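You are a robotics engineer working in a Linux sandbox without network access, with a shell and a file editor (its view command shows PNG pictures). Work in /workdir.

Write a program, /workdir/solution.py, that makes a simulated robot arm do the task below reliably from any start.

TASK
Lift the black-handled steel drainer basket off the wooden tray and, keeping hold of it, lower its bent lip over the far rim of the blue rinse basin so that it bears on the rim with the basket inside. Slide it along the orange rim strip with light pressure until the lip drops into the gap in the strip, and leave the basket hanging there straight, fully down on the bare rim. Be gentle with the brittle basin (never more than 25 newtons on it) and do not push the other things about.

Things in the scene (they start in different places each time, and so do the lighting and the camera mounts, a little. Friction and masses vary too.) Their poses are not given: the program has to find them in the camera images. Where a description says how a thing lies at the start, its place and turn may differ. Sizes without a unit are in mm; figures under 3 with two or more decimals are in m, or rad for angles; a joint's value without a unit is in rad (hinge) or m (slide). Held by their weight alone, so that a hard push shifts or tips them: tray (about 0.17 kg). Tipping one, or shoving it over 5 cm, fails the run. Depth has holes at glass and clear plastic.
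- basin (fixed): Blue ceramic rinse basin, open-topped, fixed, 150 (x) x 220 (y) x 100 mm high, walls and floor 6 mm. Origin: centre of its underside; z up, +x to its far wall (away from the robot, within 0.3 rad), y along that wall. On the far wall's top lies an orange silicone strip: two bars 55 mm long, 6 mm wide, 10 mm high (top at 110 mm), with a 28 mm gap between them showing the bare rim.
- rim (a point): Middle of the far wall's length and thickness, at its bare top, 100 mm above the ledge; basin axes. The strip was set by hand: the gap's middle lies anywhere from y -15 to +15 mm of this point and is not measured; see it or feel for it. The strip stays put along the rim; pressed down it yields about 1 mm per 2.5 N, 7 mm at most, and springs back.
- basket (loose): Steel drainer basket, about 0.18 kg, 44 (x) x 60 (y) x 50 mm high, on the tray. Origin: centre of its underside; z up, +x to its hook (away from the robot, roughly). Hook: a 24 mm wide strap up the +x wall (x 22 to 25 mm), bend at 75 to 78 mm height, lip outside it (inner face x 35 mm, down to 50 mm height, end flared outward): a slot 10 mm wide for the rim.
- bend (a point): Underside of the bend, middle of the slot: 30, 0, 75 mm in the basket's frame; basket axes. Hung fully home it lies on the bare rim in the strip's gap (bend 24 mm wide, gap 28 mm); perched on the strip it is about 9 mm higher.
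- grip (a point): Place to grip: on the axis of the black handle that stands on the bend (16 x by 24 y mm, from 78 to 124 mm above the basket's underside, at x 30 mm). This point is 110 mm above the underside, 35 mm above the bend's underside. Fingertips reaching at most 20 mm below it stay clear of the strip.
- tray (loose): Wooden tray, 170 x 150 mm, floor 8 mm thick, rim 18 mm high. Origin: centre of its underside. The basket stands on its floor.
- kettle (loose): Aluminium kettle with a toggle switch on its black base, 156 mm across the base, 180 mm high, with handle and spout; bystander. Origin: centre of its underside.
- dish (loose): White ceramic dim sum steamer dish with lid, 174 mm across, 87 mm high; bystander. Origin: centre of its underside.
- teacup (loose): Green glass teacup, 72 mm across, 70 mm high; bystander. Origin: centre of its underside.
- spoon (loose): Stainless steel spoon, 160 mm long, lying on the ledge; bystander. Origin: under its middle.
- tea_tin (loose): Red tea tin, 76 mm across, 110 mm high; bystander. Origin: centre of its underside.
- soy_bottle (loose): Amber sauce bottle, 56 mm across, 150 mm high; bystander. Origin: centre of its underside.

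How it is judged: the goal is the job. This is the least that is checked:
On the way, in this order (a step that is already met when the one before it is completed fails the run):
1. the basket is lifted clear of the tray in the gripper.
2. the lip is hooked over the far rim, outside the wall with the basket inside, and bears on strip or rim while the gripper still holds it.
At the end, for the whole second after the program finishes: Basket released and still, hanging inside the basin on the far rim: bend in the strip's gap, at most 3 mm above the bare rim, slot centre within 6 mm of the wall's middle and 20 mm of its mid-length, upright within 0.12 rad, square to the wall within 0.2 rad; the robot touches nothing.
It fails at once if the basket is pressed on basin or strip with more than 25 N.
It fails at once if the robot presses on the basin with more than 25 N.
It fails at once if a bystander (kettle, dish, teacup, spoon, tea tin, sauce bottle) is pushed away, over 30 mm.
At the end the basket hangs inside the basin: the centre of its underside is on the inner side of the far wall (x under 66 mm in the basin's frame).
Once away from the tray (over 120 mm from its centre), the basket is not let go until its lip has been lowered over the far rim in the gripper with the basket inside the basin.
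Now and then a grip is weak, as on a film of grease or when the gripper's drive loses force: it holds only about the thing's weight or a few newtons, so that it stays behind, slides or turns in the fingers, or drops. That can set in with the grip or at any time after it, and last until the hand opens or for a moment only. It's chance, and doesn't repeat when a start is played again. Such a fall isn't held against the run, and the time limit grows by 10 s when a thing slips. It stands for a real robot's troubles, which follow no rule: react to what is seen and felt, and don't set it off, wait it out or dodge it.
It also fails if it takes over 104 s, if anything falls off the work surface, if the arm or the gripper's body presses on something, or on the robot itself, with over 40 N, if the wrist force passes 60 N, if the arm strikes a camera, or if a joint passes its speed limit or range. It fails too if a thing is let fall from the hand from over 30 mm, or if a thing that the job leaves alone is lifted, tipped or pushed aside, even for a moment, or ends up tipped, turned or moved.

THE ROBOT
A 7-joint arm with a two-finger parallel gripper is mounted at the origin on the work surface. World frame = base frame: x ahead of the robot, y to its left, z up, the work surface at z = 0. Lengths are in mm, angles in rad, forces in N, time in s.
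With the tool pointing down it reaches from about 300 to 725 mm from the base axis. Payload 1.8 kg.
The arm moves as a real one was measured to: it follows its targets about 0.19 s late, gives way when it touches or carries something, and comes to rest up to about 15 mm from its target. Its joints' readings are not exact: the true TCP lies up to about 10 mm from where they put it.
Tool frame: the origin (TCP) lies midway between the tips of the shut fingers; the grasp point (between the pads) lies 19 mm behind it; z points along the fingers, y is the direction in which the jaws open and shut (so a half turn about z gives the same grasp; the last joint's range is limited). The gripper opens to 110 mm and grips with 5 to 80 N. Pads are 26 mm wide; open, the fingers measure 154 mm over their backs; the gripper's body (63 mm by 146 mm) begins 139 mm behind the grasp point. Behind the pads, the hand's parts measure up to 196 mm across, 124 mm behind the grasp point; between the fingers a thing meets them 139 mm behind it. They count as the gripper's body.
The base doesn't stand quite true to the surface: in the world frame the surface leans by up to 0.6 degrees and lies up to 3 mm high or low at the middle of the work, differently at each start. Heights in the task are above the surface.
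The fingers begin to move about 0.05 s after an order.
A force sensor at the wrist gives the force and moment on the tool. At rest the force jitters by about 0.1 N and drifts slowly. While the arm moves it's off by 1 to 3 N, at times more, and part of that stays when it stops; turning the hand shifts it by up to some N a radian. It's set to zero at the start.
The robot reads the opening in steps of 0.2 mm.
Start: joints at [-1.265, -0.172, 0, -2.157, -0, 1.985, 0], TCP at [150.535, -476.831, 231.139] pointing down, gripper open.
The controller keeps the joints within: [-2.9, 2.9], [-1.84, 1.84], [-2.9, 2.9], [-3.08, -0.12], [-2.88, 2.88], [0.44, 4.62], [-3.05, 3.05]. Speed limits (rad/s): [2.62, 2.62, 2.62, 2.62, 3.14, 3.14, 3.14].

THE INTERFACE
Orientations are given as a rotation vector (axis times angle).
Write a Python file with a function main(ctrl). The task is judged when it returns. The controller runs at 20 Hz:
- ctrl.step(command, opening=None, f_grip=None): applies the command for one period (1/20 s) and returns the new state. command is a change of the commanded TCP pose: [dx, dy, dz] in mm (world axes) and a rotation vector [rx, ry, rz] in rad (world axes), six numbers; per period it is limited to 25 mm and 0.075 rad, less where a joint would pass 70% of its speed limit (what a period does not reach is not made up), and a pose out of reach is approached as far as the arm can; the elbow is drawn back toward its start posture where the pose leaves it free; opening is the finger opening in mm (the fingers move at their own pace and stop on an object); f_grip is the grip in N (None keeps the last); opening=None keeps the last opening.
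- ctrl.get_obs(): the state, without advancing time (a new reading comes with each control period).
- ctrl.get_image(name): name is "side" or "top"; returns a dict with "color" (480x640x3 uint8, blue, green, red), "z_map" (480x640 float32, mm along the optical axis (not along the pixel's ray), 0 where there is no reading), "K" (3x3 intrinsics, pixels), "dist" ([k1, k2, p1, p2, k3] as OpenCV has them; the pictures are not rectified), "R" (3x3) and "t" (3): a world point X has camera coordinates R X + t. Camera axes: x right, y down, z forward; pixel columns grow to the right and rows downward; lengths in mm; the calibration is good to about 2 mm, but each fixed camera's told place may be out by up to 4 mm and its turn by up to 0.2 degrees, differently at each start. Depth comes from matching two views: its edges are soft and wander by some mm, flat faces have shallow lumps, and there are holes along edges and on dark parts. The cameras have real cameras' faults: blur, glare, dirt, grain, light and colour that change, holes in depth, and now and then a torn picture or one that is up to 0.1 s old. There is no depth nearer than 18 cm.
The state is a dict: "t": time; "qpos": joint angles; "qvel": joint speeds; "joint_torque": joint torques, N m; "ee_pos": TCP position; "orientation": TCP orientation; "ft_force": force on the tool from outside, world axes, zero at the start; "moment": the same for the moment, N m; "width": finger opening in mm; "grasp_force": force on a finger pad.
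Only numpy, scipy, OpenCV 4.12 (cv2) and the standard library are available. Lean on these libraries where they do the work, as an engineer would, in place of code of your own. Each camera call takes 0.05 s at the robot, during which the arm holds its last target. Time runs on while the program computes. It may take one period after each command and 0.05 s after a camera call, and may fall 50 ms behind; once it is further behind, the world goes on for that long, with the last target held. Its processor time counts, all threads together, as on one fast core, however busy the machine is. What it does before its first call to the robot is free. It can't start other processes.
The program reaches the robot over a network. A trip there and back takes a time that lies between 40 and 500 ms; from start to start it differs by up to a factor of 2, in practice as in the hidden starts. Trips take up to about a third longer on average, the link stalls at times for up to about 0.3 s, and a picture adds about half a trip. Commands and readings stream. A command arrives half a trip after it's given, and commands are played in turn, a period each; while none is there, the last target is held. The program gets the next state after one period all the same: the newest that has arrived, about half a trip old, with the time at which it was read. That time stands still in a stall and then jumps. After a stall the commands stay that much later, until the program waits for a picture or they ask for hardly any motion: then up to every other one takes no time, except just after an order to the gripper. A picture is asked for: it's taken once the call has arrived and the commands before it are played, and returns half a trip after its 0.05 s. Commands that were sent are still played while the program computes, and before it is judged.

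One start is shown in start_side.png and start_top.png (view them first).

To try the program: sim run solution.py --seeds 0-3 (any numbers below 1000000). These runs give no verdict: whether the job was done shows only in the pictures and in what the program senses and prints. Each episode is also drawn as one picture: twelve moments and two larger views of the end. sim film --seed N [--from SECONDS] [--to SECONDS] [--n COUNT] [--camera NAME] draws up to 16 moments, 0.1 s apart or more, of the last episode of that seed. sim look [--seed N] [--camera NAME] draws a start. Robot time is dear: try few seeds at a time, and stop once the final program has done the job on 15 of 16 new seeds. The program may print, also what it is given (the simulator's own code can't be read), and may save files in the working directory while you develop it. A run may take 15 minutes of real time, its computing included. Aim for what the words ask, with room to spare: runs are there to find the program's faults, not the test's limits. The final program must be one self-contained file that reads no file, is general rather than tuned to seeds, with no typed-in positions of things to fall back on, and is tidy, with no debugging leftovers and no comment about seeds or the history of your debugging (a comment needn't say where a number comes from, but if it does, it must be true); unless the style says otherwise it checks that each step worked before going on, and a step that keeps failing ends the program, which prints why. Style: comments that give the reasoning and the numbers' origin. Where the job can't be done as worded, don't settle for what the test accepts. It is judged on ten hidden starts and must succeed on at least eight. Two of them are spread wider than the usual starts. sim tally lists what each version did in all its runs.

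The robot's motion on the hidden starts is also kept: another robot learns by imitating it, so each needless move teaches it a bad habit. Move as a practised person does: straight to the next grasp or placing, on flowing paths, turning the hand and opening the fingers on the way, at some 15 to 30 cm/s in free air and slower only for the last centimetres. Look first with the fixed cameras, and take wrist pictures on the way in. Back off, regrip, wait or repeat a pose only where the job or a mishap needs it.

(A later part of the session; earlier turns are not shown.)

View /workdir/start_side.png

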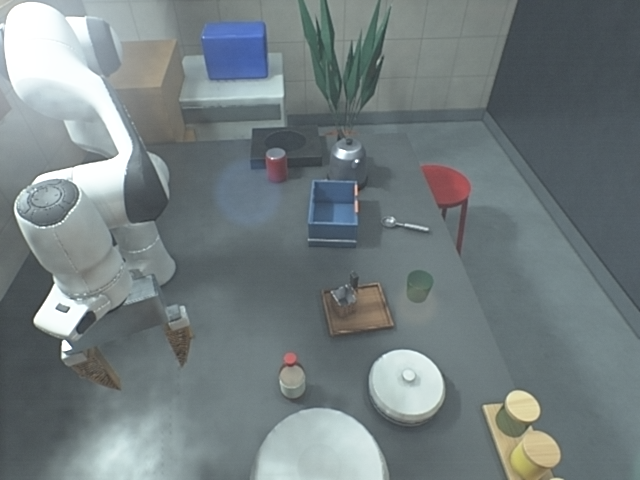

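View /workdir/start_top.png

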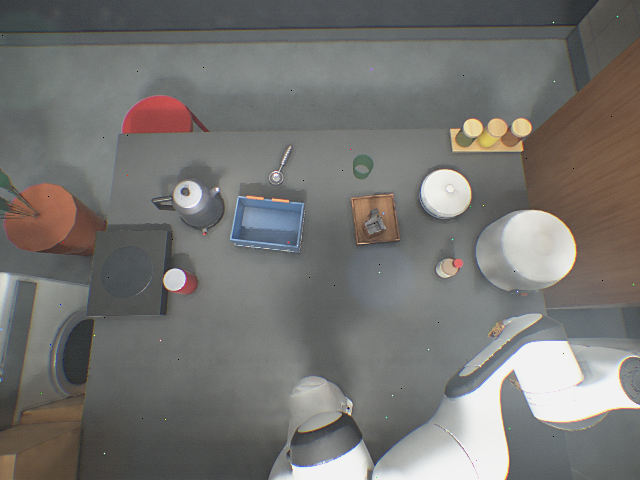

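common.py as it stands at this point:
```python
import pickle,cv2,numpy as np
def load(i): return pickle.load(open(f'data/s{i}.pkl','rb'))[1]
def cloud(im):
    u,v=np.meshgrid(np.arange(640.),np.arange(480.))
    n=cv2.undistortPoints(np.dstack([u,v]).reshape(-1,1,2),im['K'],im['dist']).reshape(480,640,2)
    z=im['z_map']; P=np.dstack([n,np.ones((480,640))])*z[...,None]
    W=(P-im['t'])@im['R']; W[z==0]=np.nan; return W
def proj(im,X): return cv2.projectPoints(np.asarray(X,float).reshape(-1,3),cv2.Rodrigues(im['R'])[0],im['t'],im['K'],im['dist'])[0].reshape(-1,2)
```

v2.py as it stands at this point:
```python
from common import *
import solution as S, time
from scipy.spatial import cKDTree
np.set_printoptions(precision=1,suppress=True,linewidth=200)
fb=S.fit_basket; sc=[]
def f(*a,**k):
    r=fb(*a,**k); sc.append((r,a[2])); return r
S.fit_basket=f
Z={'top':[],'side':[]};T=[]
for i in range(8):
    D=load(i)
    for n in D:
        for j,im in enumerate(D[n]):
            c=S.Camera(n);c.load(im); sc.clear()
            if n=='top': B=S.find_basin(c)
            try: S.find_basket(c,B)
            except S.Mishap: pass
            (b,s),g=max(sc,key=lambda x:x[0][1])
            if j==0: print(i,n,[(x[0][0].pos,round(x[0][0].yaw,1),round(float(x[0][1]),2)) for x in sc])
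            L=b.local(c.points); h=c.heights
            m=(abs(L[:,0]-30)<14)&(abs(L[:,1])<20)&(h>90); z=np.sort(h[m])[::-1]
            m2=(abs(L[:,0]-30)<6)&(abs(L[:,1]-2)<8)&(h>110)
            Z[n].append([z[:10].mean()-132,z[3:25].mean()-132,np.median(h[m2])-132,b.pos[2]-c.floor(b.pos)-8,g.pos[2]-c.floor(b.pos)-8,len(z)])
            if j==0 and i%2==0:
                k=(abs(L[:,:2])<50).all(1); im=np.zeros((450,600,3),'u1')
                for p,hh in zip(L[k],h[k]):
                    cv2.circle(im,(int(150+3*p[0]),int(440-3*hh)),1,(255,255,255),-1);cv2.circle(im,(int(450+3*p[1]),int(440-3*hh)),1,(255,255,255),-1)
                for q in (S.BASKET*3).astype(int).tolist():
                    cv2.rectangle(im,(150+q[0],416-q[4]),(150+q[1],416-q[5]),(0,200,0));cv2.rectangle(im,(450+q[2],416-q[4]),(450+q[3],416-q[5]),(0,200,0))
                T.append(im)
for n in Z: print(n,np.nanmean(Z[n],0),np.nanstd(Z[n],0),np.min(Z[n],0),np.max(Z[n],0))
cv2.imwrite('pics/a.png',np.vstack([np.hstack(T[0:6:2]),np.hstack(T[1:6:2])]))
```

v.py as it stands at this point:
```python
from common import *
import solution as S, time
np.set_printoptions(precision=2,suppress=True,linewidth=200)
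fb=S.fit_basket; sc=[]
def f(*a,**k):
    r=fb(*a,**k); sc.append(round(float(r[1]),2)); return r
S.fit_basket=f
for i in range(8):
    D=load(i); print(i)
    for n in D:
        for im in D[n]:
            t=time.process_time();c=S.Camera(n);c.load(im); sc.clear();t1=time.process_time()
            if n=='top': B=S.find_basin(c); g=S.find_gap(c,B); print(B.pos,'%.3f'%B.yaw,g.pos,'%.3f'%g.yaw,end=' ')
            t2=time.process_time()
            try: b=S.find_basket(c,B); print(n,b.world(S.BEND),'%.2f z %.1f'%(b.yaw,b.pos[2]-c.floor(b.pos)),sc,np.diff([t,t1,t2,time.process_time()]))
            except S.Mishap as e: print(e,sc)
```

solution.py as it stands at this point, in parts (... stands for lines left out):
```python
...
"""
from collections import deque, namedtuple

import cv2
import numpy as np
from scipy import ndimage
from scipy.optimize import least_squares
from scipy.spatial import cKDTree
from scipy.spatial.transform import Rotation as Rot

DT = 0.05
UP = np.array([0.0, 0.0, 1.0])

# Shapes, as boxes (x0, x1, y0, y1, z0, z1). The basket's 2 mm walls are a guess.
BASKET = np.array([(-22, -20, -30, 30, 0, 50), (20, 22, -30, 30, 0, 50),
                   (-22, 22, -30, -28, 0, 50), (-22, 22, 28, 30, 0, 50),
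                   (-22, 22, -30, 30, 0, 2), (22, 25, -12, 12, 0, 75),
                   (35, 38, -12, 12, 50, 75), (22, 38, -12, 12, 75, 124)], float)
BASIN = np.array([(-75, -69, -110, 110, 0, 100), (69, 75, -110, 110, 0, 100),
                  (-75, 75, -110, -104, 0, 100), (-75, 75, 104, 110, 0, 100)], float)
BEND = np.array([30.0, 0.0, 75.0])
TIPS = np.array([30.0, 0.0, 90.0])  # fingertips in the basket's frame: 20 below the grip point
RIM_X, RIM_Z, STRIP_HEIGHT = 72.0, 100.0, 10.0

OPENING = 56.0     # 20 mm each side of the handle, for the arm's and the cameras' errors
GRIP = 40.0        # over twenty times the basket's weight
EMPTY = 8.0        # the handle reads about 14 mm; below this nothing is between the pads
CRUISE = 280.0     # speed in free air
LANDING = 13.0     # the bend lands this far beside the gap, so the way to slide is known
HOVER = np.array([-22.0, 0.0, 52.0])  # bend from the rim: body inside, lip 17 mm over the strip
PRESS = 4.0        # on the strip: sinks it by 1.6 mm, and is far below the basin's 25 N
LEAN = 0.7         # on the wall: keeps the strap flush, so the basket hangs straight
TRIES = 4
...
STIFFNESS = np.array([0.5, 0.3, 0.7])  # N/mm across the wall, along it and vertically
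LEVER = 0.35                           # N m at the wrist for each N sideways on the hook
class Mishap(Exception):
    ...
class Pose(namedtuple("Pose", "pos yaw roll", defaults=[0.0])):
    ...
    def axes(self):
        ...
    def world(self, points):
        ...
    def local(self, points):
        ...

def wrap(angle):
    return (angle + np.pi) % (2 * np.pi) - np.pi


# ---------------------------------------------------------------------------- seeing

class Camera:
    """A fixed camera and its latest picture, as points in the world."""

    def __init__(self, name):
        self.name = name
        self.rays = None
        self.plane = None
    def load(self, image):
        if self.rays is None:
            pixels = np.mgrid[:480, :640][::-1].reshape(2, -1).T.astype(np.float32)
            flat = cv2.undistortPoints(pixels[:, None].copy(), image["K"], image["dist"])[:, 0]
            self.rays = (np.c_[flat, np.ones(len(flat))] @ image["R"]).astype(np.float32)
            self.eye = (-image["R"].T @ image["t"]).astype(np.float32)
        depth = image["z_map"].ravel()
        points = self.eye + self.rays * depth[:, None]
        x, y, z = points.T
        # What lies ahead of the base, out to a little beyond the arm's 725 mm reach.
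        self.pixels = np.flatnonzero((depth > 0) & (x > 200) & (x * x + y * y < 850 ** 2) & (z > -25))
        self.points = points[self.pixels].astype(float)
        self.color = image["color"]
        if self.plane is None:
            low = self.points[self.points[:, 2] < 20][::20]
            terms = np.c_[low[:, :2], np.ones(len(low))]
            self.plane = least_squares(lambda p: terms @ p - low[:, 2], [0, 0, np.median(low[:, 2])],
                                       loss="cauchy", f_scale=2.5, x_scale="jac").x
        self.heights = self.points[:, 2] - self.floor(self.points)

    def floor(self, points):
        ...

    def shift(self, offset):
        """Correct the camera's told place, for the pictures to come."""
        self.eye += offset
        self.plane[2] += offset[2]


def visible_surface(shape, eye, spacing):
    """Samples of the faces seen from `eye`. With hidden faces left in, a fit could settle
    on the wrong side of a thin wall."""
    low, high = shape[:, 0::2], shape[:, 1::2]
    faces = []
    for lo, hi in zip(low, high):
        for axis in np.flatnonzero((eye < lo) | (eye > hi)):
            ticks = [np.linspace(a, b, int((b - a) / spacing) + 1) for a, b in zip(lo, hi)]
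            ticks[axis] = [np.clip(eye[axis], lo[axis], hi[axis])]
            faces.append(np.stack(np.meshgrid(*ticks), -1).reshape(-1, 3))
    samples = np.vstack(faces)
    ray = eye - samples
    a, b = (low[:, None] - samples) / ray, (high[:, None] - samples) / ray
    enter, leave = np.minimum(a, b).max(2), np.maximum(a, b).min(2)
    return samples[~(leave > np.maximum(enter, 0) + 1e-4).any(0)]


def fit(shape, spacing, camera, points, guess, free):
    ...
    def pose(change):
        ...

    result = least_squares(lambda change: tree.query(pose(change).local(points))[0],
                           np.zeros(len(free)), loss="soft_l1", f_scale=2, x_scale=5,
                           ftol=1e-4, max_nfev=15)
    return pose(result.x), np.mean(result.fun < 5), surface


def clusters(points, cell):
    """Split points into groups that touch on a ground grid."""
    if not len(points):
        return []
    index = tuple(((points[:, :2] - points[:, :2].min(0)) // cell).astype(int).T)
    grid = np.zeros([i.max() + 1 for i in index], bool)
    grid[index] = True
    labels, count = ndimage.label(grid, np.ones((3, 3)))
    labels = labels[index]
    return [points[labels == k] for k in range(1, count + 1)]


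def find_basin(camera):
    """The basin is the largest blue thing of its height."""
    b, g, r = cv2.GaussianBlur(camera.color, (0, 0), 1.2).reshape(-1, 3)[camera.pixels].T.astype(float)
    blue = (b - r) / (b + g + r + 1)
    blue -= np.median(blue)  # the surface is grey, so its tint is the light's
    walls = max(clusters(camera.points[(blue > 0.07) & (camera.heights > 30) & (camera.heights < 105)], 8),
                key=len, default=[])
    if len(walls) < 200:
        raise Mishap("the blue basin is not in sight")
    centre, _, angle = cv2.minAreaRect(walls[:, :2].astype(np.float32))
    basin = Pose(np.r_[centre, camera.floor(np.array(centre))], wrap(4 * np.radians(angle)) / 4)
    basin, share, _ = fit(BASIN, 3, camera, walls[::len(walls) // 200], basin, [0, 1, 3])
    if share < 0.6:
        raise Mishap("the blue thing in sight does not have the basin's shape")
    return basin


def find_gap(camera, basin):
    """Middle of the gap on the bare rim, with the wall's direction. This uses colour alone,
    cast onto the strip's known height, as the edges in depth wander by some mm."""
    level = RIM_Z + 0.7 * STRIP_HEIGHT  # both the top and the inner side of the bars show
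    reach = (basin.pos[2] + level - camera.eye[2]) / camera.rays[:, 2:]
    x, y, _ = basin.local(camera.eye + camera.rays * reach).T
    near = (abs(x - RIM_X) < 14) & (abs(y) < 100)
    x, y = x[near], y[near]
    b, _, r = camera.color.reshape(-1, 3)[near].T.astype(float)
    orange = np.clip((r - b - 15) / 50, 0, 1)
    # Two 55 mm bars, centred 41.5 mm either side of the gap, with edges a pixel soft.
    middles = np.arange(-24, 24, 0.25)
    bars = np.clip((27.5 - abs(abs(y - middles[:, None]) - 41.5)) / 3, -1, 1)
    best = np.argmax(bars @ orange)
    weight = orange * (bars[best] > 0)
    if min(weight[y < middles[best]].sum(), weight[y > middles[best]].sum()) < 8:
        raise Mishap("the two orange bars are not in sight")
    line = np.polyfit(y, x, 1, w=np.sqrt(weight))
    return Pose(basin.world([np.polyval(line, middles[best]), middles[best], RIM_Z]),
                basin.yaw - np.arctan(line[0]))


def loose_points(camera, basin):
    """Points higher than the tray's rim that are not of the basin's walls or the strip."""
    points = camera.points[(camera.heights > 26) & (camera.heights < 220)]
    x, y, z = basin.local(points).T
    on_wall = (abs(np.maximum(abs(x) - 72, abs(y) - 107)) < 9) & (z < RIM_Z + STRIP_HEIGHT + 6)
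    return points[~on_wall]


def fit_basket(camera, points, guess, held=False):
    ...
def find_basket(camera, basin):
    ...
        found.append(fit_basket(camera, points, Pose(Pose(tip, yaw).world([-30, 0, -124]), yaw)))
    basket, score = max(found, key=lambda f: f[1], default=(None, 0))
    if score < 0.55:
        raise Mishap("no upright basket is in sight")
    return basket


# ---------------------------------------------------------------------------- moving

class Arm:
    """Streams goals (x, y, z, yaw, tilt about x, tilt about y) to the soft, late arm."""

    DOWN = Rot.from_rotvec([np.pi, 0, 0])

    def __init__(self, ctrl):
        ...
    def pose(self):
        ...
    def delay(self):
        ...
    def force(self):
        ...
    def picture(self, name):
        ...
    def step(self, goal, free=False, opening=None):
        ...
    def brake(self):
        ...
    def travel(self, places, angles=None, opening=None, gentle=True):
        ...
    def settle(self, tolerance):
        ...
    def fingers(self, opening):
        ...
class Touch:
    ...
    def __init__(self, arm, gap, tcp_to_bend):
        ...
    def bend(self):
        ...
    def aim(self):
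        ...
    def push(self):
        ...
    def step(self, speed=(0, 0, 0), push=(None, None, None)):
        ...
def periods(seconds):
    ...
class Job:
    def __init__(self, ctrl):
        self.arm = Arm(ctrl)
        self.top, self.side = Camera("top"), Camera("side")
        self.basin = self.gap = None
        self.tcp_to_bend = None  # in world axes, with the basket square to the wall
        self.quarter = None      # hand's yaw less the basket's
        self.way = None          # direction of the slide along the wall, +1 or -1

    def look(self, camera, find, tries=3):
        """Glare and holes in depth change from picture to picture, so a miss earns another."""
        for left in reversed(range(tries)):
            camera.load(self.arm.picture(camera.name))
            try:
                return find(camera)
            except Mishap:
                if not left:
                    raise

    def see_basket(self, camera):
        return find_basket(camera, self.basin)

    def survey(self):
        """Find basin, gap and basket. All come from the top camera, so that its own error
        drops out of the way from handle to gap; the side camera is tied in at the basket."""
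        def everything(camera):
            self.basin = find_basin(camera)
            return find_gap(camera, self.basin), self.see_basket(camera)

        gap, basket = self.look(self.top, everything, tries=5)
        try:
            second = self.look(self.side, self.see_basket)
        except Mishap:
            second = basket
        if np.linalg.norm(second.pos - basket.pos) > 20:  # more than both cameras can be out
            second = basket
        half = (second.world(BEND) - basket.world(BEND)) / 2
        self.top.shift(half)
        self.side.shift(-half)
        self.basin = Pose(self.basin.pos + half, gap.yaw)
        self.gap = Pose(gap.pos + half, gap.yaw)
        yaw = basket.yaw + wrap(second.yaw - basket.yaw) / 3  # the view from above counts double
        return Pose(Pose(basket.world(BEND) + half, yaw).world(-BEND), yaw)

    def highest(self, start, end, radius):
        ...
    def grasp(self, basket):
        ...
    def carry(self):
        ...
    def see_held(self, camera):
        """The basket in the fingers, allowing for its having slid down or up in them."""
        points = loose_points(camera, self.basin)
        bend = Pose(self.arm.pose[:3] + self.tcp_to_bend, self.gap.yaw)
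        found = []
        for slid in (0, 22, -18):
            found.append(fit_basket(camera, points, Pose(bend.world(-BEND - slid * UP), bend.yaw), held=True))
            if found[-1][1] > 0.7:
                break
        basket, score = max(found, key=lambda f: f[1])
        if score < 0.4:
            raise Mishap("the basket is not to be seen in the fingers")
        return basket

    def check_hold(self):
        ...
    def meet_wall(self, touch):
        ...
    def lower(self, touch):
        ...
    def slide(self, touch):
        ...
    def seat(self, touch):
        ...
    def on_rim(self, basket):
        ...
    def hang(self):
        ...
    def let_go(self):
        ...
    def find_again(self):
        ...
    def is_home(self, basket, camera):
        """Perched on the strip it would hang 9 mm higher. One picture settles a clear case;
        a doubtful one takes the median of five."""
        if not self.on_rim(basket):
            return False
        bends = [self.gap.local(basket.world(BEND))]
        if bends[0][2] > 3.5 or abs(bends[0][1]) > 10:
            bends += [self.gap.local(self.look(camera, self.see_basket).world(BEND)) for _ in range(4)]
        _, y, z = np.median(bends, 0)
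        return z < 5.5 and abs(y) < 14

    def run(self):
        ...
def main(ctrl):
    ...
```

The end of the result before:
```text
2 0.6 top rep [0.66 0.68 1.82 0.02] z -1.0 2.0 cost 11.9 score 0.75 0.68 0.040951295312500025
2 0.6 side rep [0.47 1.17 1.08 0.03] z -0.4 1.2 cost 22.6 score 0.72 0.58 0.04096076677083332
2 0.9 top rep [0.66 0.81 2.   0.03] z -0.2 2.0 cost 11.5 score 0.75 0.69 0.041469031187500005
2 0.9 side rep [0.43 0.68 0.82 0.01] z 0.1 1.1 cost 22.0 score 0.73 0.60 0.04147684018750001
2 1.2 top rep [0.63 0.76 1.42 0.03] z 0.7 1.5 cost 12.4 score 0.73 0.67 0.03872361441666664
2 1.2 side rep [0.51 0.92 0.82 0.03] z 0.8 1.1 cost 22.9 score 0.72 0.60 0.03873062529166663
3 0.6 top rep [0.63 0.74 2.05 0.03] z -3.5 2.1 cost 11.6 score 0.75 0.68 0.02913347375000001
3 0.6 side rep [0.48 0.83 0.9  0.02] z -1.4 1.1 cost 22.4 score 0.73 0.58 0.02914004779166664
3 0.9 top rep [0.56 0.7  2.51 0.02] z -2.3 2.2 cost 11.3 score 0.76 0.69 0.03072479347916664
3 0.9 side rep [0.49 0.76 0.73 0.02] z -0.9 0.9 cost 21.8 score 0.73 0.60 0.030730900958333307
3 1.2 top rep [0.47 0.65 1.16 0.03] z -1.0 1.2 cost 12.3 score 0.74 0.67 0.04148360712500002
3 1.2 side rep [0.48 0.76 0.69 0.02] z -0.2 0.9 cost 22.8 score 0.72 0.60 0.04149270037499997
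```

```bash
cd /workdir; cat > ed.py <<'E'
s=open('solution.py').read()
def between(a,b,new):
    global s
    i=s.index(a); j=s.index(b,i); s=s[:i]+new+s[j:]
def rep(a,b):
    global s
    assert s.count(a)==1,(s.count(a),a); s=s.replace(a,b)
def save(): open('solution.py','w').write(s)
E
cat > e1.py <<'E'
from ed import *
rep("from scipy.spatial import cKDTree\n","")
between("# Shapes, as boxes","BEND = ",'''# Shapes, as boxes (x0, x1, y0, y1, z0, z1). The basket's walls are taken as thick as its strap.
BASKET = np.array([(-22, -19, -30, 30, 0, 50), (19, 22, -30, 30, 0, 50),
                   (-22, 22, -30, -27, 0, 50), (-22, 22, 27, 30, 0, 50),
                   (-22, 22, -30, 30, 0, 3), (22, 25, -12, 12, 0, 75),
                   (35, 38, -12, 12, 50, 75), (22, 38, -12, 12, 75, 124)], float)
BASIN = np.array([(-75, -69, -110, 110, 0, 100), (69, 75, -110, 110, 0, 100),
                  (-75, 75, -110, -104, 0, 100), (-75, 75, 104, 110, 0, 100),
                  (-75, 75, -110, 110, 0, 6)], float)
STRIP = np.array([(-3, 3, -69, -14, 0, 10), (-3, 3, 14, 69, 0, 10)], float)  # from the gap's middle
FINGERS = np.array([(-25, 25, -22, 22, -8, 20), (-60, 60, -22, 22, 20, 120)], float)  # from the TCP, oversize
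''')
rep('''        self.color = image["color"]
''','''        self.image = image
''')
between("def visible_surface","def clusters",'''def cast(shape, pose, eye, rays):
    """Depth at which each ray (3 x n) meets the shape; infinite where it misses."""
    slope = 1 / (pose.axes.T.astype(np.float32) @ rays)
    a, b = ((shape[:, k::2] - pose.local(eye)).astype(np.float32)[..., None] * slope for k in (0, 1))
    enter, leave = np.minimum(a, b).max(1), np.maximum(a, b).min(1)
    return np.where(enter < leave, enter, np.inf).min(0)


def fit(camera, shape, guess, free, scenery=(), ignore=None):
    """Fit the `free` ones of (x, y, z, yaw, roll) by drawing the shape's depth picture, blurred
    like the camera's, and comparing. Walls are only a pixel thick, so their raw points would
    put the shape too low. Also returns a score: the share of the misfit that the shape removes."""
    image = camera.image
    corners = np.vstack([np.stack(np.meshgrid(*box.reshape(3, 2)), -1).reshape(-1, 3) for box in shape])
    outline = cv2.projectPoints(guess.world(corners) - camera.eye, cv2.Rodrigues(image["R"])[0],
                                np.zeros(3), image["K"], image["dist"])[0][:, 0]
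    (u0, v0), (u1, v1) = np.clip([outline.min(0) - 5, outline.max(0) + 6], 0, [640, 480]).astype(int)
    depth = image["z_map"][v0:v1, u0:u1]
    valid = depth > 0
    if valid.sum() < 200:
        return guess, 0.0
    # Four scattered rays a pixel let the drawing change smoothly with the pose.
    v, u = np.mgrid[v0:v1:0.5, u0:u1:0.5]
    scatter = np.random.default_rng(0).random((u.size, 2)) / 2
    rays = pixel_rays(image, np.c_[u.ravel(), v.ravel()] - scatter).T.copy()

    def to_pixels(values):
        return cv2.resize(values.astype(np.float32).reshape(u.shape), depth.shape[::-1], interpolation=cv2.INTER_AREA)

    if ignore:
        valid &= to_pixels(np.isfinite(cast(*ignore, camera.eye, rays))) == 0
    # Behind everything lies the surface, or the tray's floor where that is what shows.
    rise = camera.eye[2] + to_pixels(rays[2]) * depth - camera.floor(guess.pos)
    ground = camera.floor(guess.pos) + np.median(np.r_[rise[valid & (rise < 16)], 0])
    behind = np.min([(ground - camera.eye[2]) / rays[2]] + [cast(*s, camera.eye, rays) for s in scenery], 0)

    def misfit(drawn):  # a blur of 1.1 pixels matches recorded pictures
        return (cv2.GaussianBlur(to_pixels(drawn), (0, 0), 1.1) - depth)[valid].astype(float)

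    def pose(change):  # a unit of change moves the shape's edges by about a mm
        p = np.r_[guess.pos, guess.yaw, guess.roll]
        p[free] += change * np.array([1, 1, 1, 1 / shape[:, 3].max(), 0.02])[free]
        return Pose(p[:3], p[3], p[4])

    def residual(change):
        return misfit(np.minimum(behind, cast(shape, pose(change), camera.eye, rays)))

    def slopes(change):
        return np.stack([residual(change + e) - residual(change - e) for e in np.eye(len(free))], 1) / 2

    soft = 4.0  # the depth's scatter; larger misfits count only linearly
    result = least_squares(residual, np.zeros(len(free)), slopes, loss="soft_l1", f_scale=soft,
                           x_scale=5, ftol=2e-3, max_nfev=12)
    without = soft * (np.hypot(soft, misfit(behind)) - soft).sum()
    return pose(result.x), 1 - result.cost / without


''')
rep('''class Camera:''','''def pixel_rays(image, pixels):
    """World directions through the pixels, scaled to a unit of depth."""
    flat = cv2.undistortPoints(pixels.astype(np.float32).reshape(-1, 1, 2).copy(), image["K"], image["dist"])[:, 0]
    return (np.c_[flat, np.ones(len(flat))] @ image["R"]).astype(np.float32)


class Camera:''')
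between("            pixels = np.mgrid[:480","            self.eye = ",'''            self.rays = pixel_rays(image, np.mgrid[:480, :640][::-1].reshape(2, -1).T)
''')
rep("GaussianBlur(camera.color,",'GaussianBlur(camera.image["color"],')
rep("camera.color.reshape",'camera.image["color"].reshape')
between("    basin, share, _ = fit(",'        raise Mishap("the blue thing','''    basin, score = fit(camera, BASIN, basin, [0, 1, 3])
    if score < FOUND:
''')
rep("TRIES = 4\n","TRIES = 4\nFOUND = 0.48       # in recorded pictures true fits score about 0.7\n")
between("def loose_points","# ---------------------------------------------------------------------------- moving",'''def find_basket(camera, scenery):
    """The upright basket, wherever it stands or hangs: try each slim thing that ends at the
    handle's height (124 mm on the surface, 159 mm perched on the strip)."""
    points = camera.points[(camera.heights > 20) & (camera.heights < 220)]
    for shape, pose in scenery:
        local = pose.local(points)[:, None]
        points = points[~((local > shape[:, 0::2] - 6) & (local < shape[:, 1::2] + 6)).all(2).any(1)]
    found = []
    for handle in clusters(points[points[:, 2] - camera.floor(points) > 104], 5):
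        handle = handle[handle[:, 2] > handle[:, 2].max() - 30]
        tip = np.r_[np.median(handle[:, :2], 0), np.percentile(handle[:, 2], 95)]
        if len(handle) < 8 or np.ptp(handle[:, :2], axis=0).max() > 48 or tip[2] - camera.floor(tip) > 172:
            continue
        around = points - tip
        body = around[(np.hypot(*around[:, :2].T) < 65) & (abs(around[:, 2] + 88) < 16)]
        if len(body) < 30:
            continue
        yaw = np.arctan2(-body[:, 1].mean(), -body[:, 0].mean())
        guess = Pose(Pose(tip, yaw).world([-30, 0, -124]), yaw)
        found.append(fit(camera, BASKET, guess, [0, 1, 2, 3], scenery))
    basket, score = max(found, key=lambda f: f[1], default=(None, 0))
    if found:  # once more, in a window that is centred on it
        basket, score = fit(camera, BASKET, basket, [0, 1, 2, 3], scenery)
    if score < FOUND:
        raise Mishap("no upright basket is in sight")
    return basket


''')
rep("return find_basket(camera, self.basin)","return find_basket(camera, self.scenery)")
rep('''    def look(self''','''    @property
    def scenery(self):
        return (BASIN, self.basin), (STRIP, self.gap)

    def look(self''')
rep('''            return find_gap(camera, self.basin), self.see_basket(camera)

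        gap, basket =''','''            self.gap = find_gap(camera, self.basin)
            return self.see_basket(camera)

        basket =''')
rep('''        self.basin = Pose(self.basin.pos + half, gap.yaw)
        self.gap = Pose(gap.pos + half, gap.yaw)
''','''        self.basin = Pose(self.basin.pos + half, self.gap.yaw)
        self.gap = Pose(self.gap.pos + half, self.gap.yaw)
''')
rep('''        try:
            second =''','''        basket.pos[2] = self.top.floor(basket.pos) + TRAY_FLOOR  # surer than the fitted height
        try:
            second =''')
rep("RIM_X, RIM_Z, STRIP_HEIGHT = 72.0, 100.0, 10.0","RIM_X, RIM_Z, STRIP_HEIGHT, TRAY_FLOOR = 72.0, 100.0, 10.0, 8.0")
rep('''            second = self.look(self.side, self.see_basket)
''','''            second = self.look(self.side, self.see_basket)
            second.pos[2] = self.side.floor(second.pos) + TRAY_FLOOR
''')
rep('''        points = loose_points(camera, self.basin)
        bend =''','''        fingers = FINGERS, Pose(self.arm.pose[:3], self.gap.yaw)
        bend =''')
between("        for slid in (0, 22","                break",'''        for slid in (0, 15, 30, -15):
            guess = Pose(bend.world(-BEND - slid * UP), bend.yaw)
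            found.append(fit(camera, BASKET, guess, [0, 1, 2, 4], self.scenery, ignore=fingers))
            if found[-1][1] > 0.65:
''')
rep("        if score < 0.4:\n","        if score < FOUND:\n")
rep('''        bends = [self.gap.local(basket.world(BEND))]
''','''        gap = Pose(np.r_[self.gap.pos[:2], camera.floor(self.gap.pos) + RIM_Z], self.gap.yaw)
        bends = [gap.local(basket.world(BEND))]
''')
rep("bends += [self.gap.local","bends += [gap.local")
save()
E
python3 e1.py
sed -i 's/fb=S.fit_basket/fb=S.fit/; s/S.fit_basket=f/S.fit=f/; s/S.find_basket(c,B)/S.find_basket(c,((S.BASIN,B),(S.STRIP,g)))/' v.py; OMP_NUM_THREADS=1 python3 v.py
cat > tail.py <<'E'


import pickle, time
_main=main
FAULT=None
def main(ctrl):
    np.set_printoptions(precision=1,suppress=True,linewidth=200)
    L=[];IM=[];tag=['']; J=[]; T=[None]; cnt={}; fl=[0]
    class C:
        def get_obs(s): return ctrl.get_obs()
        def get_image(s,n):
            im=ctrl.get_image(n); IM.append((n,tag[-1],im,ctrl.get_obs())); return im
        def step(s,c,**k):
            cnt[tag[-1]]=cnt.get(tag[-1],0)+1
            if FAULT: k=FAULT(tag[-1],cnt[tag[-1]],k,J[0])
            o=ctrl.step(c,**k); a=J[0].arm
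            L.append((tag[-1],o,a.goal.copy(),a.sag.copy(),a.pose,*((T[0].bend,T[0].aim,T[0].push) if T[0] else ()))); return o
    def wrapm(n):
        f=getattr(Job,n)
        def g(self,*a,**k):
            J[:]=[self]; tag.append(n); t=a[0] if a and isinstance(a[0],Touch) else None; T[0]=t; r=None
            try:
                r=f(self,*a,**k); return r
            finally:
                tag.pop(); T[0]=None; A=self.arm; o=A.obs; x=''
                if t: x=f'bend {t.bend} push {t.push} tilt {A.pose[4:]*100}'
                elif isinstance(r,Pose): x=f'seen {self.gap.local(r.world(BEND))} yaw {r.yaw-self.gap.yaw:.2f} roll {r.roll:.2f} sc {SC}'+(f' vs hand {(r.world(BEND)-A.pose[:3]-self.tcp_to_bend)@self.gap.axes}' if n=='see_held' else '')
                elif n.startswith('see'): x=SC
                else: x=f'err {(A.pose-A.goal)*[1,1,1,100,100,100]} w {o["width"]:.1f} g {o["grasp_force"]:.0f}'
                if n=='survey' and r: x=f'gap {self.gap.pos} {self.gap.yaw:.2f} basket {r.pos} {r.yaw:.2f} delay {A.delay}'
                print(f'{o["t"]:5.1f} {n}',x); SC.clear()
        setattr(Job,n,g)
    for n in 'survey see_basket see_held grasp carry meet_wall lower slide seat let_go'.split(): wrapm(n)
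    SC=[]; f0=fit
    def f1(*a,**k):
        r=f0(*a,**k); SC.append(round(float(r[1]),2)); return r
    globals()['fit']=f1
    try: _main(C())
    finally:
        k=int(abs(IM[0][2]['t'][0])*1000)%100000; print('KEY',k)
        pickle.dump((L,IM,tuple(J[0].gap)),open(f'data/k{k}.pkl','wb'))
E
cat > go.sh <<'E'
#!/bin/bash
# go.sh SEEDS [extra.py]
cat solution.py tail.py $2 > dev.py; sim run dev.py --seeds $1 > run.log
awk '/^seed .*: /{s=$2; sub(":","",s)} /KEY/{system("mv data/k"$2".pkl data/r"s".pkl")}' run.log
grep -v -e KEY -e printed: run.log | sed 's/peaks (.*): /peaks /'; cat run.log >> all.log
E
chmod +x go.sh
cat > show.py <<'E'
import sys,pickle,numpy as np
np.set_printoptions(precision=1,suppress=True,linewidth=200,floatmode='fixed',sign=' ')
L,IM,g=pickle.load(open(f'data/r{sys.argv[1]}.pkl','rb')); a,b,n=map(float,sys.argv[2:5])
for r in L[::int(n)]:
    o=r[1]
    if a<=o['t']<=b: print(r[0][:5],'%.2f'%o['t'],*(r[5:] if len(r)>5 else (r[4]*[1,1,1,1,100,100],(r[4]-r[2])[:3],r[3][:3],o['ft_force'])),'%.1f %.0f'%(o['width'],o['grasp_force']))
E
cat > ends.py <<'E'
from common import *
import sys
T=[]
for s in sys.argv[1:]:
    L,IM,g=pickle.load(open(f'data/r{s}.pkl','rb')); im=[i for i in IM if i[0]=='side'][-1][2]
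    u,v=proj(im,g[0])[0].astype(int); x=cv2.resize(im['color'][v-32:v+32,u-36:u+28],None,fx=6,fy=6,interpolation=2); cv2.putText(x,s,(5,25),0,.8,(0,255,255),2);T.append(x)
while len(T)%4: T.append(T[0]*0)
cv2.imwrite('pics/a.png',np.vstack([np.hstack(T[i:i+4]) for i in range(0,len(T),4)]))
E
```

```text
0
[515.2  -87.96   4.46] -0.182 [ 583.01 -115.93  104.46] -0.195 top [538.3  292.98  87.92] 0.19 z 6.3 [0.79, 0.68, 0.35, 0.78, 0.79] [0.08 0.1  0.2 ]
[515.25 -87.68   4.39] -0.188 [ 583.05 -115.82  104.39] -0.195 top [538.26 293.71  88.93] 0.25 z 7.4 [0.79, 0.37, 0.79, 0.76] [0.07 0.16 0.12]
[515.07 -88.01   4.33] -0.188 [ 583.05 -115.93  104.33] -0.195 top [538.07 293.58  88.75] 0.23 z 7.3 [0.8, 0.39, 0.79, 0.78] [0.06 0.11 0.16]
side [535.32 292.37  85.01] 0.27 z 6.4 [0.21, 0.75, 0.72] [0.07 0.   0.17]
side [534.33 291.78  86.67] 0.27 z 7.8 [0.19, 0.8, 0.79] [0.07 0.   0.16]
side [534.8  290.6   85.54] 0.27 z 6.9 [0.19, 0.77, 0.72] [0.07 0.   0.18]
1
[456.58 245.06  -2.7 ] 0.366 [520.72 280.32  97.3 ] 0.369 top [502.19 -62.59  76.97] 0.01 z 5.7 [0.69, 0.42, 0.76, 0.75] [0.08 0.19 0.14]
[456.73 245.02  -3.1 ] 0.370 [520.85 280.32  96.9 ] 0.369 top [501.6  -63.02  77.09] 0.00 z 6.1 [0.69, 0.44, 0.72, 0.71] [0.07 0.22 0.15]
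[456.59 245.23  -2.74] 0.364 [520.71 280.36  97.26] 0.369 top [501.55 -62.72  78.26] 0.02 z 7.2 [0.7, 0.38, 0.76, 0.77] [0.06 0.13 0.1 ]
side [503.1  -72.22  83.84] -0.01 z 7.9 [0.2, 0.78, 0.78] [0.06 0.   0.15]
side [504.07 -73.97  83.  ] -0.11 z 7.2 [0.2, 0.74, 0.75] [0.05 0.   0.1 ]
side [502.55 -69.95  83.65] 0.04 z 7.7 [0.21, 0.8, 0.79] [0.05 0.   0.1 ]
2
[ 558.51 -217.85    0.28] -0.139 [ 630.56 -223.61  100.28] -0.149 top [623.33 128.34  80.52] -0.30 z 2.8 [0.81, 0.38, 0.7, 0.7] [0.04 0.09 0.08]
[ 557.96 -217.3     0.31] -0.144 [ 630.51 -223.75  100.31] -0.151 top [622.02 127.77  84.83] -0.32 z 6.7 [0.83, 0.32, 0.7, 0.7] [0.04 0.09 0.09]
[ 558.1  -217.87    0.35] -0.140 [ 630.35 -224.01  100.35] -0.149 top [621.69 126.7   84.17] -0.35 z 6.1 [0.83, 0.37, 0.31, 0.53, 0.74, 0.74] [0.04 0.1  0.19]
side [627.34 129.34  82.88] -0.33 z 6.8 [0.64, 0.79, 0.79, 0.79] [0.04 0.   0.17]
side [627.07 129.49  82.61] -0.35 z 6.7 [0.68, 0.74, 0.74] [0.04 0.   0.17]
side [627.17 129.65  82.39] -0.34 z 6.7 [0.64, 0.75, 0.76] [0.04 0.   0.14]
3
[573.4  140.67   1.08] 0.153 [645.24 153.99 101.08] 0.156 top [ 612.76 -203.84   82.17] -0.12 z 6.0 [0.8, 0.28, 0.73, 0.74] [0.05 0.07 0.09]
[573.5  141.46   0.97] 0.156 [645.3  154.01 100.97] 0.156 top [ 612.95 -203.66   83.3 ] -0.14 z 7.3 [0.81, 0.38, 0.76, 0.75] [0.05 0.07 0.07]
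[573.11 140.7    1.  ] 0.158 [645.27 154.01 101.  ] 0.156 top [ 612.84 -203.38   82.69] -0.11 z 6.7 [0.79, 0.73, 0.74] [0.05 0.11 0.04]
side [ 615.56 -199.94   79.71] -0.13 z 7.8 [0.13, 0.31, 0.79, 0.8] [0.04 0.   0.22]
side [ 616.04 -197.77   78.28] -0.07 z 6.4 [0.14, 0.2, 0.79, 0.79] [0.04 0.   0.16]
side [ 616.78 -198.7    78.8 ] -0.08 z 7.1 [0.13, 0.73, 0.74] [0.04 0.   0.16]
4
[ 531.69 -241.68   -0.21] -0.149 [ 604.08 -246.23   99.79] -0.152 top [513.5   78.73  83.46] -0.40 z 8.6 [0.77, 0.32, 0.79, 0.79] [0.05 0.1  0.09]
[ 531.08 -242.09   -0.05] -0.153 [ 604.02 -246.03   99.95] -0.151 top [514.6   79.69  81.86] -0.38 z 6.9 [0.79, 0.33, 0.77, 0.78] [0.05 0.09 0.08]
[ 530.84 -242.22    0.01] -0.147 [ 604.04 -245.98  100.01] -0.153 top [513.41  78.87  81.41] -0.38 z 6.5 [0.78, 0.29, 0.78, 0.79] [0.05 0.09 0.08]
side [513.13  76.72  83.3 ] -0.41 z 7.1 [0.49, 0.81, 0.81] [0.04 0.   0.11]
side [513.86  75.66  85.88] -0.43 z 9.9 [0.49, 0.77, 0.77] [0.04 0.   0.13]
side [512.7   75.95  83.87] -0.43 z 7.9 [0.52, 0.77, 0.77] [0.04 0.   0.11]
5
[451.75 226.78   1.78] -0.048 [524.3  239.54 101.78] -0.036 top [546.68 -81.66  79.51] -0.15 z 5.6 [0.8, 0.33, 0.7, 0.7] [0.04 0.08 0.06]
[451.48 227.2    1.55] -0.043 [524.35 239.59 101.55] -0.036 top [546.86 -79.79  81.18] -0.13 z 7.5 [0.79, 0.34, 0.75, 0.75] [0.04 0.08 0.08]
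[451.34 227.63   1.66] -0.041 [524.32 239.4  101.66] -0.036 top [546.94 -81.83  81.23] -0.19 z 7.4 [0.79, 0.76, 0.76] [0.05 0.09 0.05]
side [545.77 -82.77  86.05] -0.18 z 8.7 [0.45, 0.83, 0.83] [0.04 0.   0.14]
side [544.85 -81.93  86.28] -0.18 z 8.8 [0.48, 0.81, 0.82] [0.04 0.   0.19]
side [544.96 -83.43  85.05] -0.18 z 7.7 [0.53, 0.75, 0.77] [0.06 0.   0.18]
6
[613.1  -82.45   1.79] 0.029 [685.01 -65.38 101.79] 0.033 top [659.02 262.17  82.9 ] -0.36 z 6.2 [0.83, 0.45, 0.74, 0.76] [0.06 0.11 0.15]
[612.64 -81.39   1.75] 0.034 [685.41 -65.18 101.75] 0.029 top [658.48 260.87  83.31] -0.40 z 6.6 [0.83, 0.42, 0.76, 0.78] [0.06 0.12 0.18]
[613.11 -81.24   1.59] 0.031 [685.35 -65.51 101.59] 0.034 top [658.39 262.3   83.51] -0.35 z 7.0 [0.83, 0.43, 0.79, 0.8] [0.07 0.11 0.12]
side [659.66 261.17  89.08] -0.40 z 9.9 [0.64, 0.69, 0.69] [0.04 0.   0.14]
side [658.91 260.76  88.76] -0.39 z 9.9 [0.42, 0.65, 0.63] [0.05 0.   0.14]
side [658.77 261.51  88.22] -0.37 z 8.9 [0.59, 0.72, 0.7] [0.05 0.   0.13]
7
[545.33 246.07   5.24] -0.065 [617.56 240.86 105.24] -0.065 top [594.76 -80.18  82.83] 0.32 z 4.9 [0.84, 0.45, 0.75, 0.59, 0.75] [0.05 0.1  0.15]
[545.2  245.96   5.4 ] -0.069 [617.51 240.99 105.4 ] -0.065 top [593.95 -80.43  84.31] 0.36 z 6.3 [0.84, 0.41, 0.76, 0.59, 0.77] [0.05 0.1  0.15]
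[545.34 245.91   5.65] -0.065 [617.42 240.72 105.65] -0.065 top [595.57 -80.31  83.75] 0.32 z 5.7 [0.84, 0.45, 0.75, 0.55, 0.76] [0.05 0.1  0.16]
side [592.6  -72.42  82.16] 0.48 z 6.9 [0.65, 0.82, 0.81] [0.05 0.   0.23]
side [591.75 -74.    83.6 ] 0.49 z 8.4 [0.66, 0.83, 0.82] [0.05 0.   0.2 ]
side [592.7  -73.44  82.81] 0.45 z 7.6 [0.55, 0.84, 0.83] [0.05 0.   0.19]
```

```bash
cd /workdir; cat > e2.py <<'E'
from ed import *
between("    without = soft","def clusters",'''    errors = np.minimum(abs(result.fun) / 20, 1) ** 2
    without = np.minimum(abs(misfit(behind)) / 20, 1) ** 2
    return pose(result.x), 1 - errors.sum() / without.sum()


''')
rep('''put the shape too low. Also returns a score: the share of the misfit that the shape removes."""''','''put the shape too low. Also returns a score: the share of the misfit that the shape removes,
    with all misses over 20 mm counted alike, so that a thing of another shape earns nothing."""''')
between("    if found:  # once","    if score < FOUND:\n        raise Mishap(\"no up","")
save()
E
python3 e2.py;OMP_NUM_THREADS=1 python3 v.py | grep -o '\(top\|side\|sight\).*' | sed 's/\[[^]]*\]$//'
```

```text
top [538.68 293.4   86.6 ] 0.19 z 5.0 [0.61, 0.22, -0.45, 0.65] 
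top [538.5  294.03  90.35] 0.26 z 8.8 [0.61, -0.35, 0.69] 
top [538.37 293.34  88.41] 0.22 z 7.0 [0.62, -0.38, 0.69] 
side [535.32 292.36  85.01] 0.27 z 6.4 [-0.3, 0.55] 
side [534.06 290.96  86.74] 0.25 z 7.9 [-0.26, 0.59] 
side [534.68 291.18  85.78] 0.26 z 7.2 [-0.37, 0.53] 
top [502.03 -62.48  77.33] 0.00 z 6.1 [0.54, -0.3, 0.66] 
top [501.71 -62.87  77.61] 0.01 z 6.6 [0.55, -0.26, 0.59] 
top [501.56 -62.71  78.25] 0.02 z 7.2 [0.55, -0.41, 0.64] 
side [503.24 -71.22  83.44] 0.01 z 7.5 [-0.16, 0.61] 
side [503.85 -73.29  82.74] -0.11 z 6.9 [-0.27, 0.57] 
side [502.51 -70.5   84.11] 0.03 z 8.1 [-0.07, 0.66] 
top [623.32 128.33  80.52] -0.30 z 2.8 [0.65, -0.12, 0.55] 
top [621.84 127.57  84.82] -0.33 z 6.6 [0.67, 0.04, 0.55] 
top [622.26 126.91  83.29] -0.35 z 5.3 [0.68, -0.01, 0.02, 0.23, 0.6] 
side [627.33 129.33  82.88] -0.33 z 6.8 [0.2, 0.6, 0.6] 
side [627.28 130.48  82.38] -0.35 z 6.4 [0.32, 0.51] 
side [627.09 129.72  82.32] -0.34 z 6.6 [0.22, 0.54] 
top [ 612.97 -204.02   82.13] -0.12 z 6.0 [0.62, -0.6, 0.58] 
top [ 612.96 -203.4    83.31] -0.14 z 7.3 [0.63, -0.52, 0.62] 
top [ 612.84 -203.38   82.69] -0.11 z 6.7 [0.6, 0.58] 
side [ 615.56 -200.02   79.7 ] -0.13 z 7.8 [-0.09, 0.14, 0.62] 
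side [ 616.05 -197.76   78.29] -0.07 z 6.4 [-0.12, 0.04, 0.62] 
side [ 616.92 -197.76   77.87] -0.07 z 6.2 [-0.13, 0.56] 
top [513.39  78.6   83.45] -0.40 z 8.6 [0.61, -0.27, 0.7] 
top [514.6   79.68  81.86] -0.38 z 6.9 [0.61, -0.45, 0.67] 
top [513.43  78.85  81.69] -0.38 z 6.8 [0.63, -0.54, 0.7] 
side [512.84  76.68  83.32] -0.42 z 7.2 [-0.04, 0.6] 
side [513.62  75.58  84.67] -0.41 z 8.7 [-0.16, 0.53] 
side [512.73  76.01  83.68] -0.41 z 7.8 [-0.16, 0.55] 
top [546.56 -81.59  79.87] -0.15 z 6.0 [0.61, -0.51, 0.56] 
top [546.63 -80.02  81.5 ] -0.15 z 7.8 [0.58, -0.48, 0.62] 
top [546.83 -81.77  81.18] -0.19 z 7.4 [0.6, 0.66] 
side [545.64 -82.8   86.16] -0.18 z 8.8 [-0.05, 0.72] 
side [544.79 -82.2   86.58] -0.19 z 9.1 [-0.25, 0.67] 
side [544.87 -83.26  84.96] -0.19 z 7.6 [-0.28, 0.58] 
top [659.14 262.2   83.05] -0.35 z 6.4 [0.65, 0.08, 0.61] 
top [658.46 260.98  83.3 ] -0.40 z 6.6 [0.68, 0.03, 0.63] 
top [658.14 262.05  84.8 ] -0.34 z 8.3 [0.65, -0.03, 0.7] 
sight 
sight 
side [659.13 262.57  87.82] -0.38 z 8.5 [0.01, 0.5] 
top [594.69 -80.48  82.36] 0.31 z 4.4 [0.7, -0.04, 0.61, 0.18] 
top [593.95 -80.44  84.3 ] 0.36 z 6.3 [0.69, 0.0, 0.63, 0.17] 
top [595.58 -80.39  83.76] 0.32 z 5.7 [0.7, 0.01, 0.61, 0.19] 
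side [592.61 -73.69  82.83] 0.45 z 7.6 [0.22, 0.65] 
side [591.64 -73.19  83.52] 0.52 z 8.3 [0.26, 0.68] 
side [592.73 -73.48  82.92] 0.45 z 7.7 [-0.01, 0.7]
```

```bash
cd /workdir; sed -i 's/^FOUND = .*/FOUND = 0.36       # in recorded pictures true fits score about 0.6, other things mostly under 0.3/' solution.py; ./go.sh 0-3; python3 ends.py 0 1 2 3
```

View /workdir/pics/a.png

```text
seed 0: ran (24.54 s, 0.55 s of it while the program computed)
  peaks {'wrist_N': 4.03, 'joint_speed': 0.33}
      0.3 see_basket seen [-122.8  393.   -17.9] yaw 0.38 roll 0.00 sc [0.61, 0.22, -0.45, 0.65]
      0.8 see_basket seen [-127.4  392.   -20.5] yaw 0.48 roll 0.00 sc [-0.28, 0.48]
      0.8 survey gap [ 580.7 -116.   102.9] -0.20 basket [507.1 286.8  13. ] 0.22 delay 12
      7.4 grasp err [ 3.5 -3.9 -2.7 -1.5 -1.9 -1.3] w 14.3 g 35
     10.3 carry err [-10.    3.4  13.9   1.1   0.1   2. ] w 14.1 g 40
     10.7 see_held seen [-32.1  12.5  59.1] yaw 0.00 roll 0.08 sc [0.72] vs hand [-3.9 -2.5  3.4]
     12.8 meet_wall bend [ 7.  15.  51.8] push [ 0.8 -0.   0.2] tilt [-0.2 -0.9]
     15.1 lower bend [ 7.8 15.8  8.5] push [ 1.7  0.1 -3. ] tilt [0.6 1.3]
     16.8 slide bend [ 6.3 -4.1  2.9] push [ 0.  -0.5  0. ] tilt [0.9 1. ]
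     18.0 seat bend [ 6.5 -2.7  0.1] push [ 0.5 -0.2 -2.2] tilt [1.3 0.5]
     19.3 let_go err [  7.    2.5 -17.5   0.6   1.   -2.4] w 56.1 g 0
     19.6 see_basket [-0.26]
     20.1 see_basket [-0.43]
     20.5 see_basket [-0.35]
     23.0 see_basket seen [-1.3  0.2 -5.7] yaw 0.01 roll 0.00 sc [-0.02, 0.44]
    done: the basket hangs in the gap
seed 1: ran (18.5 s, 0.48 s of it while the program computed)
  peaks {'wrist_N': 3.73, 'joint_speed': 0.25}
      0.2 see_basket seen [-141.1 -313.   -20. ] yaw -0.37 roll 0.00 sc [0.54, -0.3, 0.66]
      0.7 see_basket seen [-143.9 -323.   -14.7] yaw -0.38 roll 0.00 sc [-0.23, 0.58]
      0.7 survey gap [521.2 275.2  99.5] 0.37 basket [472.5 -67.6   6.5] -0.00 delay 11
      6.0 grasp err [-0.6  0.4  0.3  0.   0.1 -0.1] w 13.8 g 40
      8.6 carry err [-6.4 -6.7  9.3 -0.5  0.5  2.7] w 13.8 g 40
      8.9 see_held seen [-30.8 -16.1  56.2] yaw 0.00 roll -0.02 sc [0.65] vs hand [-6.9  1.2  3.5]
     10.8 meet_wall bend [  7.4 -17.2  49.1] push [ 1.   0.1 -0.5] tilt [0.9 0. ]
     12.8 lower bend [  7.7 -18.6   8.4] push [ 1.6 -0.3 -3.1] tilt [-0.8  1.6]
     14.5 slide bend [6.1 1.5 3.9] push [-0.2  1.9 -0.1] tilt [-1.   0.9]
     15.4 seat bend [ 7.5  1.3 -0.2] push [ 0.4  0.1 -1.9] tilt [-1.2  0.6]
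     16.7 let_go err [  8.3   0.2 -14.2   0.2  -0.1  -2.5] w 56.1 g 0
     17.0 see_basket seen [ 0.1  3.9 -5.4] yaw -0.04 roll 0.00 sc [-0.25, 0.59]
    done: the basket hangs in the gap
seed 2: ran (18.92 s, 0.7 s of it while the program computed)
  peaks {'wrist_N': 3.97, 'joint_speed': 0.3}
      0.2 see_basket seen [-59.4 347.  -19.8] yaw -0.15 roll 0.00 sc [0.65, -0.12, 0.55]
      0.7 see_basket seen [-56.1 348.1 -17.1] yaw -0.17 roll 0.00 sc [0.33, -0.01, 0.6]
      0.7 survey gap [ 632.3 -223.3   99.5] -0.15 basket [596.5 137.7   9.9] -0.31 delay 11
      6.3 grasp err [ 0.7 -6.8 -3.1 -0.2 -2.6 -0.4] w 14.1 g 40
      8.9 carry err [-7.2  2.1 12.2 -0.7  0.2  2.2] w 14.1 g 40
      9.3 see_held seen [-25.1  17.4  57.3] yaw 0.00 roll 0.05 sc [0.58, 0.59, 0.62, 0.6] vs hand [-2.3  2.8  1.7]
     10.8 meet_wall bend [ 1.2 15.9 51.8] push [ 0.8  0.  -0.1] tilt [-0.4 -0.6]
     13.0 lower bend [ 1.8 16.3  9.5] push [ 1.7 -0.  -3.1] tilt [0.7 1.4]
     14.6 slide bend [-0.1 -5.1  3.8] push [ 0.  -0.7 -0.1] tilt [0.7 0.8]
     15.4 seat bend [ 1.1 -4.6  1.1] push [ 0.3  0.  -1.8] tilt [0.8 0.6]
     16.6 let_go err [  7.5  -0.4 -12.9  -0.2  -0.2  -2.3] w 56.1 g 0
     17.0 see_basket [0.27]
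     17.4 see_basket seen [-2.3  1.  -6.2] yaw 0.02 roll 0.00 sc [0.32, 0.48]
    done: the basket hangs in the gap
seed 3: ran (19.32 s, 0.53 s of it while the program computed)
  peaks {'wrist_N': 4.19, 'joint_speed': 0.27}
      0.3 see_basket seen [ -87.6 -348.6  -19. ] yaw -0.27 roll 0.00 sc [0.62, -0.6, 0.58]
      0.9 see_basket seen [ -83.4 -344.   -21.4] yaw -0.24 roll 0.00 sc [-0.13, 0.61]
      0.9 survey gap [647.  156.6  98.9] 0.16 basket [ 584.9 -198.2    6.9] -0.11 delay 12
      5.7 grasp err [-0.8 -4.9  0.6  0.4 -1.8  0.6] w 14.1 g 40
      8.3 carry err [-8.5  4.5 21.8  0.3  1.5  1.3] w 14.1 g 40
      8.9 see_held seen [-28.4 -19.4  58.2] yaw 0.00 roll 0.09 sc [0.65, 0.61, 0.58, 0.67] vs hand [-4.  -7.6  5.7]
     10.7 meet_wall bend [  3.  -15.2  48.5] push [ 1.1 -0.2  0.1] tilt [-0.2 -1. ]
     12.9 lower bend [  3.6 -18.   10.2] push [ 2.  -0.3 -3.2] tilt [-2.1  1. ]
     14.7 slide bend [2.6 2.4 5.4] push [-0.2  1.9 -0.3] tilt [-2.1  0.3]
     16.0 seat bend [2.1 2.2 2. ] push [ 0.4  0.3 -1.8] tilt [-2.1  0.1]
     17.3 let_go err [  5.7  -0.6 -11.5  -1.3  -0.1  -2.5] w 56.1 g 0
     17.8 see_basket seen [-5.   0.1 -2.4] yaw -0.10 roll 0.00 sc [-0.1, 0.0, 0.4]
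    done: the basket hangs in the gap
seed 0 drawn, picture: /workdir/pics/film_13_0.png
seed 1 drawn, picture: /workdir/pics/film_13_1.png
seed 2 drawn, picture: /workdir/pics/film_13_2.png
seed 3 drawn, picture: /workdir/pics/film_13_3.png
4 run
```

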